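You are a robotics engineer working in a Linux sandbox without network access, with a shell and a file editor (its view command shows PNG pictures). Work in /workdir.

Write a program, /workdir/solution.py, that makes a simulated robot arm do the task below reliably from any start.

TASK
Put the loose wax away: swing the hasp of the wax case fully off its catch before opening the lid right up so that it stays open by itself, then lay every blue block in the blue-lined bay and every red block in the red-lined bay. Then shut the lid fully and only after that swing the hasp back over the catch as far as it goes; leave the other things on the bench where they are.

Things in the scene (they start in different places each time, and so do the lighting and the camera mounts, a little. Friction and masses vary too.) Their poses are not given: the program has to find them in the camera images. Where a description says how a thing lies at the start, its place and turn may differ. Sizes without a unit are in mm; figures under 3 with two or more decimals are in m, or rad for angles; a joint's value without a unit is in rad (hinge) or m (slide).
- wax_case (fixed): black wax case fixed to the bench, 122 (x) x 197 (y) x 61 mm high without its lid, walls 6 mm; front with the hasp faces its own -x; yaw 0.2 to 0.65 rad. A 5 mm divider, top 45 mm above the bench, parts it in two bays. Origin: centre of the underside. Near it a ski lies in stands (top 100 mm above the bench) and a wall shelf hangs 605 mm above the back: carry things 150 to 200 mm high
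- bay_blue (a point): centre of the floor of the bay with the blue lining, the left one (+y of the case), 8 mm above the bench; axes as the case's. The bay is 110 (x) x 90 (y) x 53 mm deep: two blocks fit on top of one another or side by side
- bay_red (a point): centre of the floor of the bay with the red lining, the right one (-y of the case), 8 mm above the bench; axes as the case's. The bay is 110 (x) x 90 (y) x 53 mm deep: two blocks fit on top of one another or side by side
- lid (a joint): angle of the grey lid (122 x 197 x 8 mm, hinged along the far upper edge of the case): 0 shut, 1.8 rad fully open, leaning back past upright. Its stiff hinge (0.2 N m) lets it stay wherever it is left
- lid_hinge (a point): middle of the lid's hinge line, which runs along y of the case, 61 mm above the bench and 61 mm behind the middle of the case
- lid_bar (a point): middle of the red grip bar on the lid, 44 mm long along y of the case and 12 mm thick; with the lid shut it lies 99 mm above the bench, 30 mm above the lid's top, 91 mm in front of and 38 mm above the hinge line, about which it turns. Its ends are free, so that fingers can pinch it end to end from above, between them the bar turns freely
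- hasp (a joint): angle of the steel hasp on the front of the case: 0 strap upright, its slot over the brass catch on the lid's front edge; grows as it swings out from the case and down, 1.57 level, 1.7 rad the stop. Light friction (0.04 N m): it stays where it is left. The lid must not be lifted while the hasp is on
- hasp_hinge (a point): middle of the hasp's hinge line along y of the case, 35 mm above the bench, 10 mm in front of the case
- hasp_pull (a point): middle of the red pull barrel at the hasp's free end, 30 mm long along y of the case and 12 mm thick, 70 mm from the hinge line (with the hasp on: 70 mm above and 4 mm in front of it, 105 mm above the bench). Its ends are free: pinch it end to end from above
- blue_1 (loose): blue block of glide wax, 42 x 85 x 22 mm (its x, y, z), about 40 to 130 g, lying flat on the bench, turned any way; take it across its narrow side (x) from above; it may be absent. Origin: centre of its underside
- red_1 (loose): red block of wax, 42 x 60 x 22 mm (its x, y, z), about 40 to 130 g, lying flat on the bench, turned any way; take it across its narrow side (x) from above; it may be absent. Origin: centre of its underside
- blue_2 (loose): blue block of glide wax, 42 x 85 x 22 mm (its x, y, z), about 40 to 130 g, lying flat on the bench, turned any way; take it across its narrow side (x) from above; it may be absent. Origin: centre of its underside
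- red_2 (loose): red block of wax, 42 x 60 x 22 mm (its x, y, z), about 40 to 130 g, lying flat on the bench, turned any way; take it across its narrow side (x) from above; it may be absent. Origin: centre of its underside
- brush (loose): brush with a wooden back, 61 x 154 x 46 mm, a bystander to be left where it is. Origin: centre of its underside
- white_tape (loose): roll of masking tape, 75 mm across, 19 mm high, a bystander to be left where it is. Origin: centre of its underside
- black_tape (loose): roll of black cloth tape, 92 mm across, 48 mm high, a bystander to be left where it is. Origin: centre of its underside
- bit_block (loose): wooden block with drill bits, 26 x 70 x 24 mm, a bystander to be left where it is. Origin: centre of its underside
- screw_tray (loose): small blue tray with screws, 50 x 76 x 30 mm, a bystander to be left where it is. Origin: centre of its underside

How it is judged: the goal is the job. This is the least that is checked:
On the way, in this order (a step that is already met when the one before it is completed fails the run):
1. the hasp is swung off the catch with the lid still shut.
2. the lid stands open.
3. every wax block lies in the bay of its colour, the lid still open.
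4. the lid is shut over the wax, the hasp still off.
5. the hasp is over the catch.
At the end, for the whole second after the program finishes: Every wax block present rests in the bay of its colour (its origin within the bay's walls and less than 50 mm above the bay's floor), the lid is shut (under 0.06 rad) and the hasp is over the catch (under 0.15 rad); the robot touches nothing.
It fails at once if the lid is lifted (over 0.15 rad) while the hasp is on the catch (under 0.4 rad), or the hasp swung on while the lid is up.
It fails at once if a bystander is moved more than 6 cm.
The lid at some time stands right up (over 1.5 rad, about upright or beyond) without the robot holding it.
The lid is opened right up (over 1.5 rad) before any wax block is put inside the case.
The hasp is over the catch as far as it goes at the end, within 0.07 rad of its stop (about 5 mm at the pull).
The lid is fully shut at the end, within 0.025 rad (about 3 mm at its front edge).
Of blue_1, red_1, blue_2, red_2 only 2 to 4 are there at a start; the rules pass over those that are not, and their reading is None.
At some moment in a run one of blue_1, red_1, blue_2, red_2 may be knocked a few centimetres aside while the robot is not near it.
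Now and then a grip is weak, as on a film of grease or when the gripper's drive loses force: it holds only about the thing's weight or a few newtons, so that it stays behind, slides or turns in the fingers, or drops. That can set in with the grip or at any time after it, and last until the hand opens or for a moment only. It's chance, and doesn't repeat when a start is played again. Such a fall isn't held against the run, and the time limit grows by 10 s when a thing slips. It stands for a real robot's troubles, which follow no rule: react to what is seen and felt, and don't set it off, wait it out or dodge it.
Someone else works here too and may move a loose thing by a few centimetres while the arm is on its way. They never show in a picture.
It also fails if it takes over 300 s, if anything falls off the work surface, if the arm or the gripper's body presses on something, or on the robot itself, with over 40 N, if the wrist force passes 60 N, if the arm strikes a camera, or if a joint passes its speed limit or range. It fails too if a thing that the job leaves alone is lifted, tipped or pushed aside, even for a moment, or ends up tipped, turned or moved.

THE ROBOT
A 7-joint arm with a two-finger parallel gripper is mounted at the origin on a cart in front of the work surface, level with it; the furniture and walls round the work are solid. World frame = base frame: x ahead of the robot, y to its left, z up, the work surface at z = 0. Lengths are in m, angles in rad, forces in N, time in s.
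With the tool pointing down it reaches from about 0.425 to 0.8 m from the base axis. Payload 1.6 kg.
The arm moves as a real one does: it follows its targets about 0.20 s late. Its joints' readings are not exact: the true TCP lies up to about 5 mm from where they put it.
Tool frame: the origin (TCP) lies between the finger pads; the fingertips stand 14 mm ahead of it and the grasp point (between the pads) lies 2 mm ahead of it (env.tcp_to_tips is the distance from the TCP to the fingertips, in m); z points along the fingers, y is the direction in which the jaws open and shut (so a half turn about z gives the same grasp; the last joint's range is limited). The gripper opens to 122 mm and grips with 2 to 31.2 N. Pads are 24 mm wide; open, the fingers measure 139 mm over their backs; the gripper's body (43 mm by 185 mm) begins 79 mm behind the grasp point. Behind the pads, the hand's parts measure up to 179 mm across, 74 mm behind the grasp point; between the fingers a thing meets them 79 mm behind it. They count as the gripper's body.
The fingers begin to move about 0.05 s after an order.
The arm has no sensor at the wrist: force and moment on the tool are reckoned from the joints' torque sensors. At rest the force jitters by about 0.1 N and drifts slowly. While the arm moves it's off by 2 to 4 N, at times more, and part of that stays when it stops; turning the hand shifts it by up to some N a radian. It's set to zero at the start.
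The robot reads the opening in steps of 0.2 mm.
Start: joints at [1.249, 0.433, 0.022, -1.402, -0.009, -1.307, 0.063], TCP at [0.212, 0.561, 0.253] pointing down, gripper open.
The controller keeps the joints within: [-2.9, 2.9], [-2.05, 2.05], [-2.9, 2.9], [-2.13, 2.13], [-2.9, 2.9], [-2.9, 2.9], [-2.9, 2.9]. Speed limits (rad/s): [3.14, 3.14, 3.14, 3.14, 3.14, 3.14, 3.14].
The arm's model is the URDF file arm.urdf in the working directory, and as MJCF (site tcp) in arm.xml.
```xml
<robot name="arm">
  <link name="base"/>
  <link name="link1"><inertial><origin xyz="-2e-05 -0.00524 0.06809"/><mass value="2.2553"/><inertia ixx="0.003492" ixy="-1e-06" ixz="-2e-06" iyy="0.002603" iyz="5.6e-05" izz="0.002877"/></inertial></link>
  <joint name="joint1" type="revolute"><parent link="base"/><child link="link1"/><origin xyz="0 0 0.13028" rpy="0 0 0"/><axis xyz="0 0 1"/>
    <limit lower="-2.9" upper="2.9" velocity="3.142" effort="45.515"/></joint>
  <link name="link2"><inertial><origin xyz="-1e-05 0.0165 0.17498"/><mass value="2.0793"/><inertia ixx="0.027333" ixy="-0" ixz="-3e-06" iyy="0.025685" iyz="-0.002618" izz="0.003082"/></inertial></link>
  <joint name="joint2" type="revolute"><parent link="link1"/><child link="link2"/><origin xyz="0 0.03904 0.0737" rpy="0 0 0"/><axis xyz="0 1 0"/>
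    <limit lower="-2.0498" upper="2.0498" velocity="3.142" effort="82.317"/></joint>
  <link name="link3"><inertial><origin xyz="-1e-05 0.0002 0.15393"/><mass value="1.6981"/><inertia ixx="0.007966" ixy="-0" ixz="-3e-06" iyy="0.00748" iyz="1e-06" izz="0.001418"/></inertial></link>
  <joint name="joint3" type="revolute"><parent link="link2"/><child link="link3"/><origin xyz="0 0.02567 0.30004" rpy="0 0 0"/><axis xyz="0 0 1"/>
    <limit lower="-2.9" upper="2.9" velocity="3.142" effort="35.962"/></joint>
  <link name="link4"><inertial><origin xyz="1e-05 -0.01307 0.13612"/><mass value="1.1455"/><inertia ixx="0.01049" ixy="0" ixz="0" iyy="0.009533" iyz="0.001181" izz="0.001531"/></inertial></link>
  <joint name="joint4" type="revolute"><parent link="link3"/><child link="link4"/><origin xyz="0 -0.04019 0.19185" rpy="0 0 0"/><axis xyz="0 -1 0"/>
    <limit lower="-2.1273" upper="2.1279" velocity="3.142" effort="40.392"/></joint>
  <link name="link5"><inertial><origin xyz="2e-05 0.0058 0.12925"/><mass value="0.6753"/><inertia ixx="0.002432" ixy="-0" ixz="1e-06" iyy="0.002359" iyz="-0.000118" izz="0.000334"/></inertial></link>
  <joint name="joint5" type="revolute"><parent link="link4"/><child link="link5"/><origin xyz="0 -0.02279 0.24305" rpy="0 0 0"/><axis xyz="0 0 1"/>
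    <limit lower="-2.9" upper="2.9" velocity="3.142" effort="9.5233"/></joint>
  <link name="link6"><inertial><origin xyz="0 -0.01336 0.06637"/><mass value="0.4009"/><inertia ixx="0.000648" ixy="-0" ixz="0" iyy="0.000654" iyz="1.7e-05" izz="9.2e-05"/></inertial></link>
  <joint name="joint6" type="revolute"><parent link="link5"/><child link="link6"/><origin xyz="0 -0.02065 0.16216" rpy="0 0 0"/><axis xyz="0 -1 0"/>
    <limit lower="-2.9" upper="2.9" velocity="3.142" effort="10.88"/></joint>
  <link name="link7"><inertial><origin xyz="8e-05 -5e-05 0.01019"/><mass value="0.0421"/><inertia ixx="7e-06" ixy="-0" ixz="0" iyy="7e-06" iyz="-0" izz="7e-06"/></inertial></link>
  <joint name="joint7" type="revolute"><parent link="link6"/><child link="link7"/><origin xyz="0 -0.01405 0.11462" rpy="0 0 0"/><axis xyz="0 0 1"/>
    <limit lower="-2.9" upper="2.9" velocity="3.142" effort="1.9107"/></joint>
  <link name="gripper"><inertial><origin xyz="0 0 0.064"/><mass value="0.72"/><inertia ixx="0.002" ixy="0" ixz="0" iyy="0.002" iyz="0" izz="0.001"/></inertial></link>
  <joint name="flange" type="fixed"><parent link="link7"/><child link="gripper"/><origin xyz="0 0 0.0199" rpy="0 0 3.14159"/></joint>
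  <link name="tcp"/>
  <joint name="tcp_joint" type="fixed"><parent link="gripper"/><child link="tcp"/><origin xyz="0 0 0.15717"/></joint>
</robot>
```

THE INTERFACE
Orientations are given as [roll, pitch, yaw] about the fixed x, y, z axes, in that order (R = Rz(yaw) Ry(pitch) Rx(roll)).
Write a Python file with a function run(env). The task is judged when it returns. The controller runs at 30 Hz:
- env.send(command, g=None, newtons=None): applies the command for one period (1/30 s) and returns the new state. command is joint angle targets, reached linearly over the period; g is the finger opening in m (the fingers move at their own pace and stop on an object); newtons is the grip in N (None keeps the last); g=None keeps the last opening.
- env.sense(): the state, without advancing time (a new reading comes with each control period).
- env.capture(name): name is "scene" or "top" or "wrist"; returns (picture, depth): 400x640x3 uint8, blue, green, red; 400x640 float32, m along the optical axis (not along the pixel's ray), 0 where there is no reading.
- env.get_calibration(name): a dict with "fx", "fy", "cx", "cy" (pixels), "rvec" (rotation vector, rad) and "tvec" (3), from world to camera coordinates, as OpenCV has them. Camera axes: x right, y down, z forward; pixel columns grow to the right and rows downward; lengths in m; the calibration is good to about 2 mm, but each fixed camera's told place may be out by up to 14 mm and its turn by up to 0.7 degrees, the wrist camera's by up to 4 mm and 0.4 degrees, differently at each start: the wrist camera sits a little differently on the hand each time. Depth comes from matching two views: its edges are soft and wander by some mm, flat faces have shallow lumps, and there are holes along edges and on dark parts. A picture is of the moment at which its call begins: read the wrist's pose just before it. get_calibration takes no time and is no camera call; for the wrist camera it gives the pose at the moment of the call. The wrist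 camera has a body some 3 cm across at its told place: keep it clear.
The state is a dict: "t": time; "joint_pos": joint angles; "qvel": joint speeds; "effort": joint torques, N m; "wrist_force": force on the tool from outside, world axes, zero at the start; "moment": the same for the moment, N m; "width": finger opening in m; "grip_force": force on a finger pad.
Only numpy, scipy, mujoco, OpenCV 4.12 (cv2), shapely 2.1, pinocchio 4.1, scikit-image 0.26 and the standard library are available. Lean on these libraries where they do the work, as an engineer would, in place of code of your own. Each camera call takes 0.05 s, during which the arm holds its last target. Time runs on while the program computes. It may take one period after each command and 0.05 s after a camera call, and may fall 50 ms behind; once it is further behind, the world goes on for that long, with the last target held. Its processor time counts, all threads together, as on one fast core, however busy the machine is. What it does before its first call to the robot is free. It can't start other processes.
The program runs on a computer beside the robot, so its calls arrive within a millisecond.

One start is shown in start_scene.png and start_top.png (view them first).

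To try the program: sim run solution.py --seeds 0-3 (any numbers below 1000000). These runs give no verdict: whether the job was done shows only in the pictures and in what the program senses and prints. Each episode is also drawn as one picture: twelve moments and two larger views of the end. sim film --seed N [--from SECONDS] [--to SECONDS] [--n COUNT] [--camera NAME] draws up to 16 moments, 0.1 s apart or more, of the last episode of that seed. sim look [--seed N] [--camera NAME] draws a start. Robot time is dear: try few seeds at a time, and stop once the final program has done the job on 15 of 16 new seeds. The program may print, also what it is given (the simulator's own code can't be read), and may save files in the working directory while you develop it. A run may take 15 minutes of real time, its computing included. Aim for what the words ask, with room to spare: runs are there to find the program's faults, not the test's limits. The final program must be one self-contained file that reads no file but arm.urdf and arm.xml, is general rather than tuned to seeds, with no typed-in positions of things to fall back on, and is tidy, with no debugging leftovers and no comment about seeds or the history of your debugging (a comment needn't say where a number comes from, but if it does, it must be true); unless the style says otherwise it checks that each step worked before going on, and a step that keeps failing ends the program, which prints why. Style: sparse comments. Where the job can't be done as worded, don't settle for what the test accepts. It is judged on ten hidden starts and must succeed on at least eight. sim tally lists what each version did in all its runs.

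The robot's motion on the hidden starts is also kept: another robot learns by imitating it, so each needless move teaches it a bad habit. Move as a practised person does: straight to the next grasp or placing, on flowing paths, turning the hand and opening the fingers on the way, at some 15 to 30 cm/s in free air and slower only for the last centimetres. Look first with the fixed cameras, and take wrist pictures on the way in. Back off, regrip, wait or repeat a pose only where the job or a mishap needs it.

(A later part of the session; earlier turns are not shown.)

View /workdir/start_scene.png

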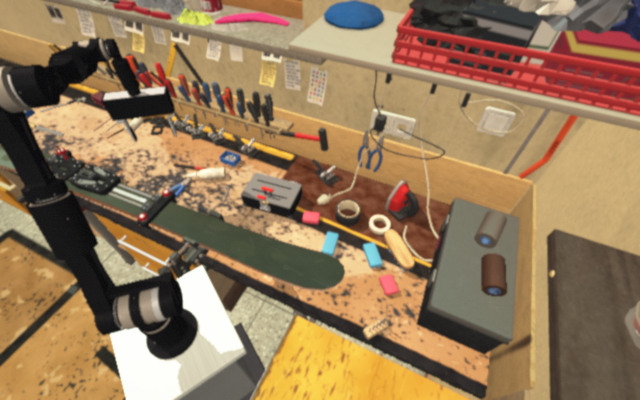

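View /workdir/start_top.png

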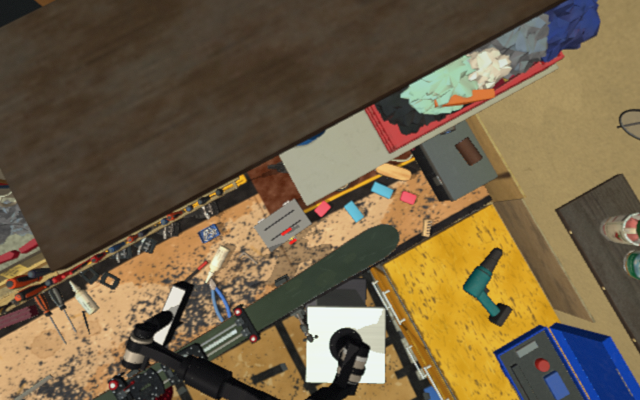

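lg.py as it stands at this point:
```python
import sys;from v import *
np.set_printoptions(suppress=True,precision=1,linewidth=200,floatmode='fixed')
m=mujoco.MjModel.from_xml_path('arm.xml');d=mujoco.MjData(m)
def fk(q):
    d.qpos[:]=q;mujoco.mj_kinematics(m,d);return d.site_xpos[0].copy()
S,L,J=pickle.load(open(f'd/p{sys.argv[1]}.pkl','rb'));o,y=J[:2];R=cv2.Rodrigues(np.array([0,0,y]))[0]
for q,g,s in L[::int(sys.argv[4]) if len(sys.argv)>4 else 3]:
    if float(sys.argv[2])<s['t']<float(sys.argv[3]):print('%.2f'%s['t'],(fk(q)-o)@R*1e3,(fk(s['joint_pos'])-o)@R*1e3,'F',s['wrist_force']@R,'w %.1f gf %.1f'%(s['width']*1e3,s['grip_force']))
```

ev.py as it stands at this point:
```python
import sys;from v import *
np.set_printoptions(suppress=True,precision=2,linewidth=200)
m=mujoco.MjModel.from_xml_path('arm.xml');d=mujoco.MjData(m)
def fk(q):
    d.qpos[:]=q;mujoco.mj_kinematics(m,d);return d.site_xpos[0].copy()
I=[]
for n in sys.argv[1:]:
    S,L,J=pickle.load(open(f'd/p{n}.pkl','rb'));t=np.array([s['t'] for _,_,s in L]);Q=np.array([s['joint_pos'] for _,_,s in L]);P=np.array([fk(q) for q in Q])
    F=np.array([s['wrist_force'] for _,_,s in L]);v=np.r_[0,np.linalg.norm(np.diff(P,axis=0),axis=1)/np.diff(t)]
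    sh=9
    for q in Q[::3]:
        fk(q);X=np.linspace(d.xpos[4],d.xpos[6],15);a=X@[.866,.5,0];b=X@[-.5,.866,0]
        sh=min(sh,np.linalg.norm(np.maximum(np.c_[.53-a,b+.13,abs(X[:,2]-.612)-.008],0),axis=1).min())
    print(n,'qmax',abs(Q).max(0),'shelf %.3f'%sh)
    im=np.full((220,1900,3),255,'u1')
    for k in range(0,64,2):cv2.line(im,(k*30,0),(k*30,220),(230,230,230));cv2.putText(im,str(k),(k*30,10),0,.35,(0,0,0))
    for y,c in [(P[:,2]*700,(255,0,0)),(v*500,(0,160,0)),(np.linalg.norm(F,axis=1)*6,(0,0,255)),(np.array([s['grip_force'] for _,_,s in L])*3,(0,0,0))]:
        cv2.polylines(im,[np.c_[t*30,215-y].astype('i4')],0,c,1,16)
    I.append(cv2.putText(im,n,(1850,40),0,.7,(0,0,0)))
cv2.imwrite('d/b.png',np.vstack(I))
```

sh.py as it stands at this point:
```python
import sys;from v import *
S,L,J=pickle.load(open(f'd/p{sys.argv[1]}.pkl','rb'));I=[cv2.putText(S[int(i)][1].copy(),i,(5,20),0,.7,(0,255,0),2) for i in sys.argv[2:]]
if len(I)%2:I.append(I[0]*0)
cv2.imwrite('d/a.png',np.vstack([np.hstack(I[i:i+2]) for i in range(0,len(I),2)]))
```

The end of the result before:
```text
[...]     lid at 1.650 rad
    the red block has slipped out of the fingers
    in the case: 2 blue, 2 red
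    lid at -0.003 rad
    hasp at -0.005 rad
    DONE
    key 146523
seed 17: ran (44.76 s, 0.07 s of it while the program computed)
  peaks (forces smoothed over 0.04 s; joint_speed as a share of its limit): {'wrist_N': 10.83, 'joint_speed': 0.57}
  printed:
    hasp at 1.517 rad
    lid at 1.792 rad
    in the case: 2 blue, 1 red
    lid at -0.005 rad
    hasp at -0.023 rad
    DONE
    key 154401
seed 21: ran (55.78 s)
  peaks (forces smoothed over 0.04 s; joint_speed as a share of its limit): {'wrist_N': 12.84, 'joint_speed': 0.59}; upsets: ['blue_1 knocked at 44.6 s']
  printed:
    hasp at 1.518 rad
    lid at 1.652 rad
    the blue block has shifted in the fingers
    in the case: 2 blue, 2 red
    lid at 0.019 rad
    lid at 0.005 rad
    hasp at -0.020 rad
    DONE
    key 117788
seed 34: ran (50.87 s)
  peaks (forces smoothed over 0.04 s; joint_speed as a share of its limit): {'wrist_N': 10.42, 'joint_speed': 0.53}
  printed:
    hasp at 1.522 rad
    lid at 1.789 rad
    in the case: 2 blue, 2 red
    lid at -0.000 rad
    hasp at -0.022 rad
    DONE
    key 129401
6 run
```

```bash
cd /workdir; grep -B2 -A5 False d/t11.txt | cut -c1-250; tail -7 d/t21.txt | cut -c1-250; python lg.py 21 46.9 48.2 2; python ev.py 6 11 15 17 21 34
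```

View /workdir/d/b.png

```text
37.30-41.45 #24 place True
41.45-41.77 #27 take_stock {'blue': 2, 'red': 2} [B(blue [0.515 0.358 0.037] yaw 0.22 n [-0.2    0.631  0.749] seen 0.36)] {'blue': array([-0.   ,  0.047,  0.041]), 'red': array([-0.003, -0.048,  0.041])}
41.77-41.90 #27 next_grasp G(B(blue [0.515 0.358 0.037] yaw 0.22 n [-0.2    0.631  0.749] seen 0.36) [0.514 0.362 0.052 3.303 0.128 0.515 0.1  ] op 0.072 side 0 cost 23.6 False)
43.37-43.45 #28 look_at_block None
43.62-43.90 #31 take_stock {'blue': 2, 'red': 2} [] {'blue': array([-0.   ,  0.047,  0.041]), 'red': array([-0.003, -0.048,  0.041])}
48.13-48.22 #32 measure 0.0073875431658396995
51.85-51.93 #33 measure -0.027839025791275063
37.58-37.77 #23 look_at_block G(B(blue [ 0.538 -0.062  0.01 ] yaw 1.80 n [0. 0. 1.] seen 0.75) [ 0.538 -0.062  0.023  1.803  0.17   0.2    0.   ] op 0.050 side 0 cost 6.2 True)
41.40-41.48 #24 look_in_hand B(blue [ 0.002 -0.002  0.008] yaw -0.00 n [-0.172 -0.008 -0.985] seen 1.00)
39.00-42.92 #24 place True
42.92-43.20 #27 take_stock {'blue': 2, 'red': 2} [] {'red': array([-0.001, -0.046,  0.041]), 'blue': array([-0.002,  0.05 ,  0.042])}
47.73-47.82 #28 measure 0.01879028317169054
49.72-49.80 #29 measure 0.005174357456344952
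53.50-53.58 #30 measure -0.02038367162013044
46.97 [-24.5  -0.0  94.1] [-11.1   0.6 118.4] F [ 6.6  2.5 -1.8] w 43.8 gf 14.0
47.03 [-25.5  -0.0  91.4] [-15.4   0.7 112.2] F [ 4.0  1.8 -1.0] w 43.8 gf 14.0
47.10 [-25.8  -0.0  90.9] [-18.6   0.7 106.8] F [5.3 2.8 0.2] w 43.8 gf 14.0
47.17 [-25.8  -0.0  91.0] [-20.6   0.7 102.9] F [5.0 2.6 0.8] w 43.8 gf 14.0
47.23 [-25.8  -0.0  91.2] [-21.7   0.7 100.7] F [4.8 3.1 0.7] w 43.8 gf 14.0
47.30 [-25.8  -0.0  91.3] [-22.1   0.7  99.6] F [4.8 2.8 0.9] w 43.8 gf 14.0
47.37 [-25.8  -0.0  91.5] [-22.3   0.6  99.2] F [4.9 3.1 1.2] w 43.8 gf 14.0
47.43 [-25.8  -0.0  91.6] [-22.4   0.7  99.1] F [4.9 3.1 1.0] w 43.8 gf 14.0
47.50 [-25.8  -0.0  91.7] [-22.4   0.7  99.0] F [5.1 3.1 1.0] w 43.8 gf 14.0
47.57 [-20.1   0.7  97.5] [-23.3   0.4  99.0] F [3.6 2.1 1.4] w 44.6 gf 0.0
47.63 [-20.4   0.7  97.7] [-30.1  -2.2  97.3] F [-2.8 -0.6 -0.2] w 53.2 gf 0.0
47.70 [-20.7   0.7  97.9] [-26.4   0.1  97.2] F [0.8 1.2 0.2] w 63.4 gf 0.0
47.82 [-20.9   0.7  98.1] [-25.0   0.8  97.8] F [-1.0  0.1 -0.3] w 67.5 gf 0.0
47.88 [-21.1   0.7  99.2] [-24.0   1.4  97.9] F [-0.7 -1.1  0.9] w 67.9 gf 0.0
47.95 [-21.3   0.7 102.5] [-23.4   1.7  98.0] F [-1.7 -0.5  0.6] w 68.1 gf 0.0
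48.02 [-21.4   0.7 108.1] [-23.2   1.8  98.6] F [-2.1  0.0 -0.1] w 68.1 gf 0.0
48.08 [-21.6   0.6 116.1] [-23.1   1.9  99.5] F [-2.6 -0.1 -0.9] w 68.1 gf 0.0
48.15 [-22.2   0.5 126.6] [-23.5   1.5 101.0] F [-1.4  0.1 -2.4] w 68.1 gf 0.0
6 qmax [1.25 0.66 0.41 1.94 0.42 1.31 2.85] shelf 0.095
11 qmax [1.25 0.71 0.1  1.87 0.11 1.31 2.78] shelf 0.083
15 qmax [1.25 0.69 0.15 1.89 0.2  1.31 2.83] shelf 0.107
17 qmax [1.25 0.9  1.3  2.02 0.95 1.51 2.88] shelf 0.088
21 qmax [1.25 0.75 0.03 1.87 0.25 1.31 2.75] shelf 0.091
34 qmax [1.25 0.74 1.   2.03 0.87 1.36 2.89] shelf 0.096
```

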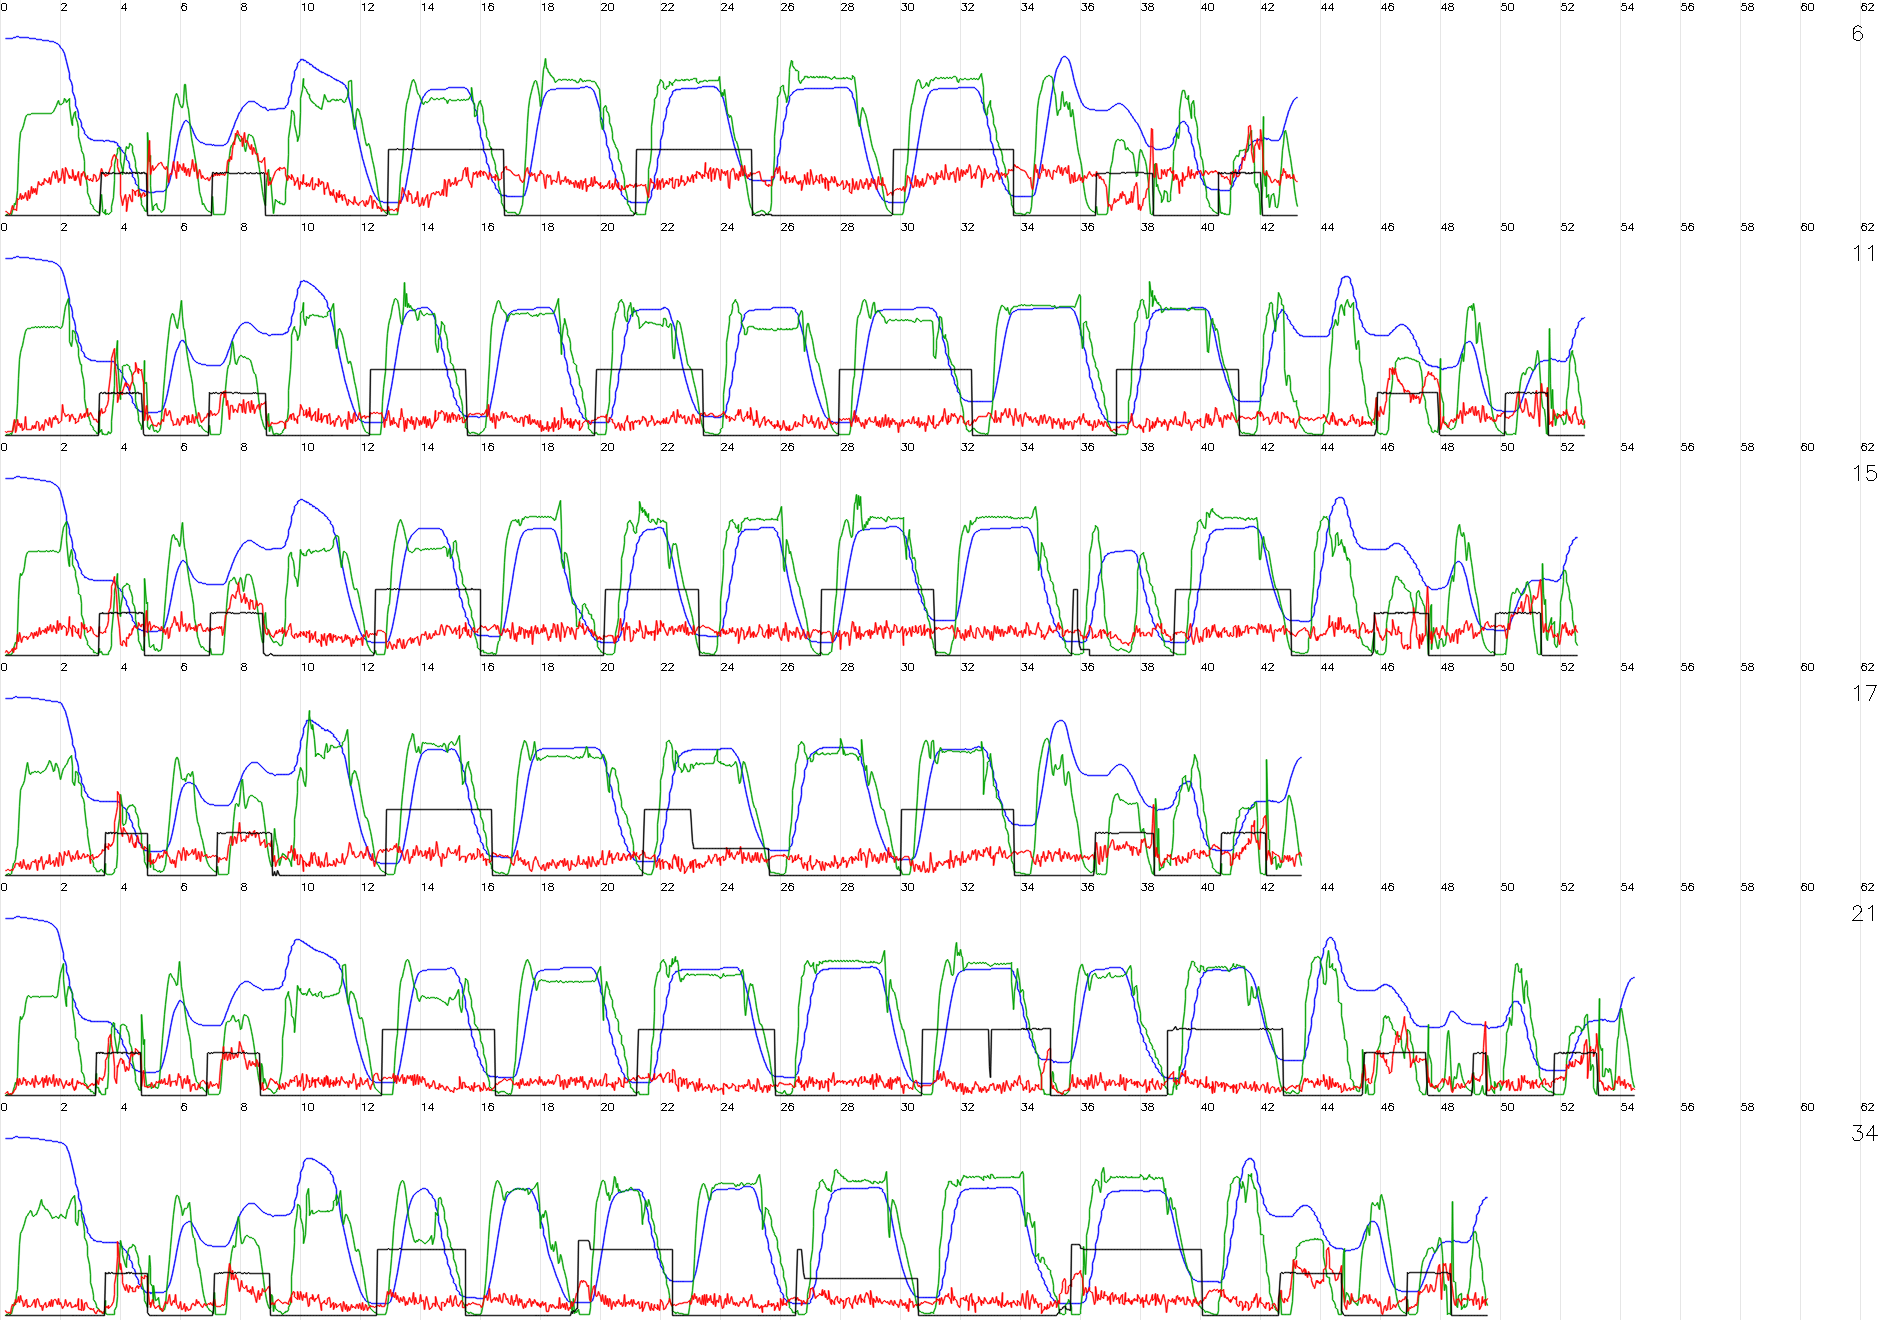

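```bash
cd /workdir; grep "look_\|refine" d/t34.txt | cut -c1-220; python lg.py 34 34.6 36 2; python lg.py 34 18.7 19.5 2; python sh.py 34 $(grep look_at d/t34.txt | sed 's/.*#\([0-9]*\).*/\1/' | tail -4); sed -n '/def turn_handle/,/# Wax/p' solution.py
```

View /workdir/d/a.png

```text
2.38-2.47 #3 refine_case Case(origin=array([ 0.486,  0.308, -0.002]), yaw=np.float64(0.49160000000000004)) {'blue': 2, 'red': 2} elbow 0.8 [0.002 0.002 0.005]
11.27-11.42 #8 look_at_block G(B(red [0.526 0.131 0.009] yaw 1.99 n [0. 0. 1.] seen 0.66) [0.526 0.131 0.016 1.985 0.    0.    0.7  ] op 0.072 side 0 cost 0.7 True)
14.25-14.33 #9 look_in_hand B(red [ 0.001 -0.001  0.007] yaw 0.03 n [-0.002 -0.004 -1.   ] seen 1.00)
17.82-17.93 #13 look_at_block G(B(red [ 0.557 -0.018  0.009] yaw 2.49 n [0. 0. 1.] seen 0.65) [ 0.57  -0.028  0.016  2.494 -0.17   0.     0.7  ] op 0.072 side 0 cost 3.1 True)
18.20-18.32 #14 look_at_block G(B(red [ 0.557 -0.019  0.009] yaw 2.51 n [0. 0. 1.] seen 0.66) [ 0.57  -0.029  0.016  2.513 -0.17   0.     0.7  ] op 0.072 side 0 cost 2.5 True)
21.15-21.23 #15 look_in_hand B(red [ 0.015 -0.001  0.011] yaw 0.02 n [ 0.166 -0.004 -0.986] seen 1.00)
25.25-25.37 #19 look_at_block G(B(blue [ 0.599 -0.186  0.009] yaw 2.39 n [0. 0. 1.] seen 0.75) [ 0.599 -0.186  0.016  2.394  0.     0.     0.7  ] op 0.072 side 0 cost 0.6 True)
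29.47-29.55 #20 look_in_hand B(blue [-0.    -0.001  0.007] yaw 0.00 n [-0.004 -0.005 -1.   ] seen 1.00)
34.00-34.12 #24 look_at_block G(B(blue [ 0.575 -0.277  0.009] yaw 2.93 n [0. 0. 1.] seen 0.75) [ 0.575 -0.277  0.016  2.928  0.17   0.     1.   ] op 0.072 side 0 cost 1.8 True)
34.35-34.47 #25 look_at_block G(B(blue [ 0.574 -0.277  0.009] yaw 2.93 n [0. 0. 1.] seen 0.75) [ 0.574 -0.277  0.016  2.928  0.17   0.     1.   ] op 0.072 side 0 cost 1.8 True)
38.67-38.75 #26 look_in_hand B(blue [ 0.002 -0.002  0.008] yaw 0.01 n [-0.166 -0.    -0.986] seen 1.00)
34.67 [-201.0 -555.5   39.2] [-207.3 -559.1   64.5] F [1.9 0.1 0.6] w 72.0 gf 0.0
34.73 [-200.3 -556.2   33.0] [-207.7 -560.4   57.3] F [ 0.2  0.1 -0.2] w 72.0 gf 0.0
34.80 [-199.6 -556.8   27.7] [-206.4 -560.1   50.0] F [ 0.7  0.6 -0.4] w 72.0 gf 0.0
34.87 [-199.0 -557.4   23.1] [-205.4 -560.5   43.3] F [0.6 0.1 0.8] w 72.0 gf 0.0
34.93 [-198.5 -557.8   19.5] [-204.6 -561.2   37.1] F [ 0.6  0.0 -0.8] w 72.0 gf 0.0
35.00 [-198.3 -557.9   17.9] [-204.3 -561.7   31.2] F [1.6 0.3 1.2] w 72.0 gf 0.0
35.07 [-198.3 -558.0   17.8] [-204.2 -561.8   26.0] F [ 0.7 -0.5  1.1] w 72.0 gf 0.0
35.13 [-198.3 -558.0   17.8] [-204.0 -561.8   22.4] F [ 1.2 -1.2  0.7] w 72.0 gf 0.0
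35.20 [-198.3 -558.0   17.8] [-203.1 -561.3   20.3] F [ 0.8 -1.0  0.8] w 72.0 gf 0.0
35.27 [-198.3 -558.0   17.8] [-201.7 -560.4   19.4] F [-1.5 -1.2  1.4] w 72.0 gf 0.8
35.33 [-198.3 -558.0   17.8] [-201.7 -560.6   19.2] F [-1.0 -0.2  3.3] w 72.0 gf 1.9
35.40 [-198.3 -558.0   17.8] [-201.6 -560.5   19.1] F [-1.8 -0.1  4.2] w 72.0 gf 2.3
35.47 [-198.3 -558.0   17.8] [-201.6 -560.5   19.1] F [-2.4  0.3  5.6] w 72.0 gf 2.9
35.53 [-198.3 -558.0   17.8] [-201.0 -561.0   19.1] F [-1.6 -1.4  2.9] w 67.7 gf 2.1
35.60 [-198.3 -558.0   17.8] [-199.3 -561.0   19.2] F [-0.7 -2.5  3.3] w 56.9 gf 1.7
35.67 [-198.3 -558.0   17.8] [-197.8 -560.1   19.2] F [-0.0 -3.3  3.9] w 44.5 gf 1.6
35.73 [-198.3 -558.0   17.8] [-197.4 -559.7   19.2] F [-0.9 -3.4  4.4] w 41.9 gf 23.5
35.80 [-198.3 -558.0   18.0] [-197.4 -559.7   19.2] F [-1.1 -3.6  5.4] w 41.9 gf 23.5
35.87 [-198.3 -558.0   20.0] [-197.4 -559.7   19.2] F [-1.2 -3.5  5.7] w 41.9 gf 23.5
35.93 [-198.3 -557.9   24.5] [-197.4 -559.7   19.2] F [-1.0 -3.6  5.5] w 41.9 gf 23.5
18.72 [ -84.5 -337.0   21.8] [ -81.7 -341.1   39.4] F [1.0 0.8 0.5] w 72.0 gf 0.0
18.78 [ -84.7 -336.6   18.9] [ -82.9 -340.3   33.0] F [ 0.7 -0.1  1.0] w 72.0 gf 0.0
18.85 [ -84.7 -336.4   18.0] [ -83.7 -339.4   27.6] F [-0.1  0.2  0.8] w 72.0 gf 0.0
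18.92 [ -84.7 -336.4   18.0] [ -84.4 -338.5   23.5] F [-0.1  0.7  1.1] w 72.0 gf 0.0
18.98 [ -84.7 -336.4   18.0] [ -84.5 -337.7   20.9] F [1.0 0.5 0.5] w 72.0 gf 0.0
19.05 [ -84.7 -336.4   18.0] [ -84.5 -337.2   19.8] F [0.6 0.4 2.1] w 72.0 gf 1.2
19.12 [ -84.7 -336.4   18.0] [ -85.6 -337.8   19.6] F [0.4 0.1 2.0] w 67.7 gf 1.5
19.18 [ -84.7 -336.4   18.0] [ -85.8 -337.8   19.6] F [ 0.4 -0.0  2.7] w 56.9 gf 1.6
19.25 [ -84.7 -336.4   18.0] [ -85.7 -337.8   19.6] F [0.6 0.1 3.7] w 44.5 gf 2.1
19.32 [ -84.7 -336.4   18.0] [ -85.4 -337.6   19.5] F [0.0 0.2 5.0] w 42.1 gf 24.9
19.38 [ -84.7 -336.4   18.2] [ -85.4 -337.6   19.5] F [-0.0  0.5  5.8] w 42.1 gf 24.9
19.45 [ -84.7 -336.4   20.2] [ -85.4 -337.6   19.5] F [0.0 0.6 5.7] w 42.1 gf 24.9
    def turn_handle(self, hinge, shut):
        """Leads the gripped handle round its arc, yielding along the radius; shutting ends against the stop."""
        arm = self.arm
        rest = arm.force
        end = -0.007 / np.hypot(*hinge.handle) if shut else hinge.open_angle
        arm.follow([self.handle_pose(hinge, angle) for angle in np.linspace(hinge.angle, end, 40)[1:]], 0.15, True)

        def finished():
            hinge.angle = hinge.angle_of(self.case.local(arm.tcp) - hinge.grip_offset)
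            load = (arm.force - rest) @ rot_z(self.case.yaw)
            outward, opening = hinge.outward(hinge.angle), hinge.outward(hinge.angle + np.pi / 2)
            arm.give[:3] += 5e-5 * (load @ outward) * (rot_z(self.case.yaw) @ outward)
            seated = shut and hinge.angle < 0.03 and load @ opening > SEATING_FORCE
            wide_open = not shut and hinge.angle > end - 0.02
            return seated or wide_open or arm.width < hinge.handle_length - 0.006 or np.linalg.norm(load) > JAM_FORCE

        arm.run(finished)
        arm.halt()

    def swing(self, hinge, shut, at_handle=False):
        """Swings the hasp or lid to its end, lets go and checks where it stays."""
        arm = self.arm
        for _ in range(4):
            if (at_handle or self.reach_handle(hinge)) and abs(arm.grip(HANDLE_GRIP) - hinge.handle_length) < 0.005:
                self.turn_handle(hinge, shut)
            at_handle = False
            arm.release(HANDLE_OPENING)
            angle = self.measure(hinge)
            if angle is None:
                self.lift(OVER_LID)
                arm.run()
                angle = self.measure(hinge)
            if angle is not None:
                hinge.angle = max(angle, 0)
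                print(f"{hinge.name} at {angle:.3f} rad")
                if angle < hinge.shut_within if shut else angle > hinge.open_angle - 0.08:
                    return
        raise Failure(f"the {hinge.name} does not {'shut' if shut else 'open'}")

    # Wax
```

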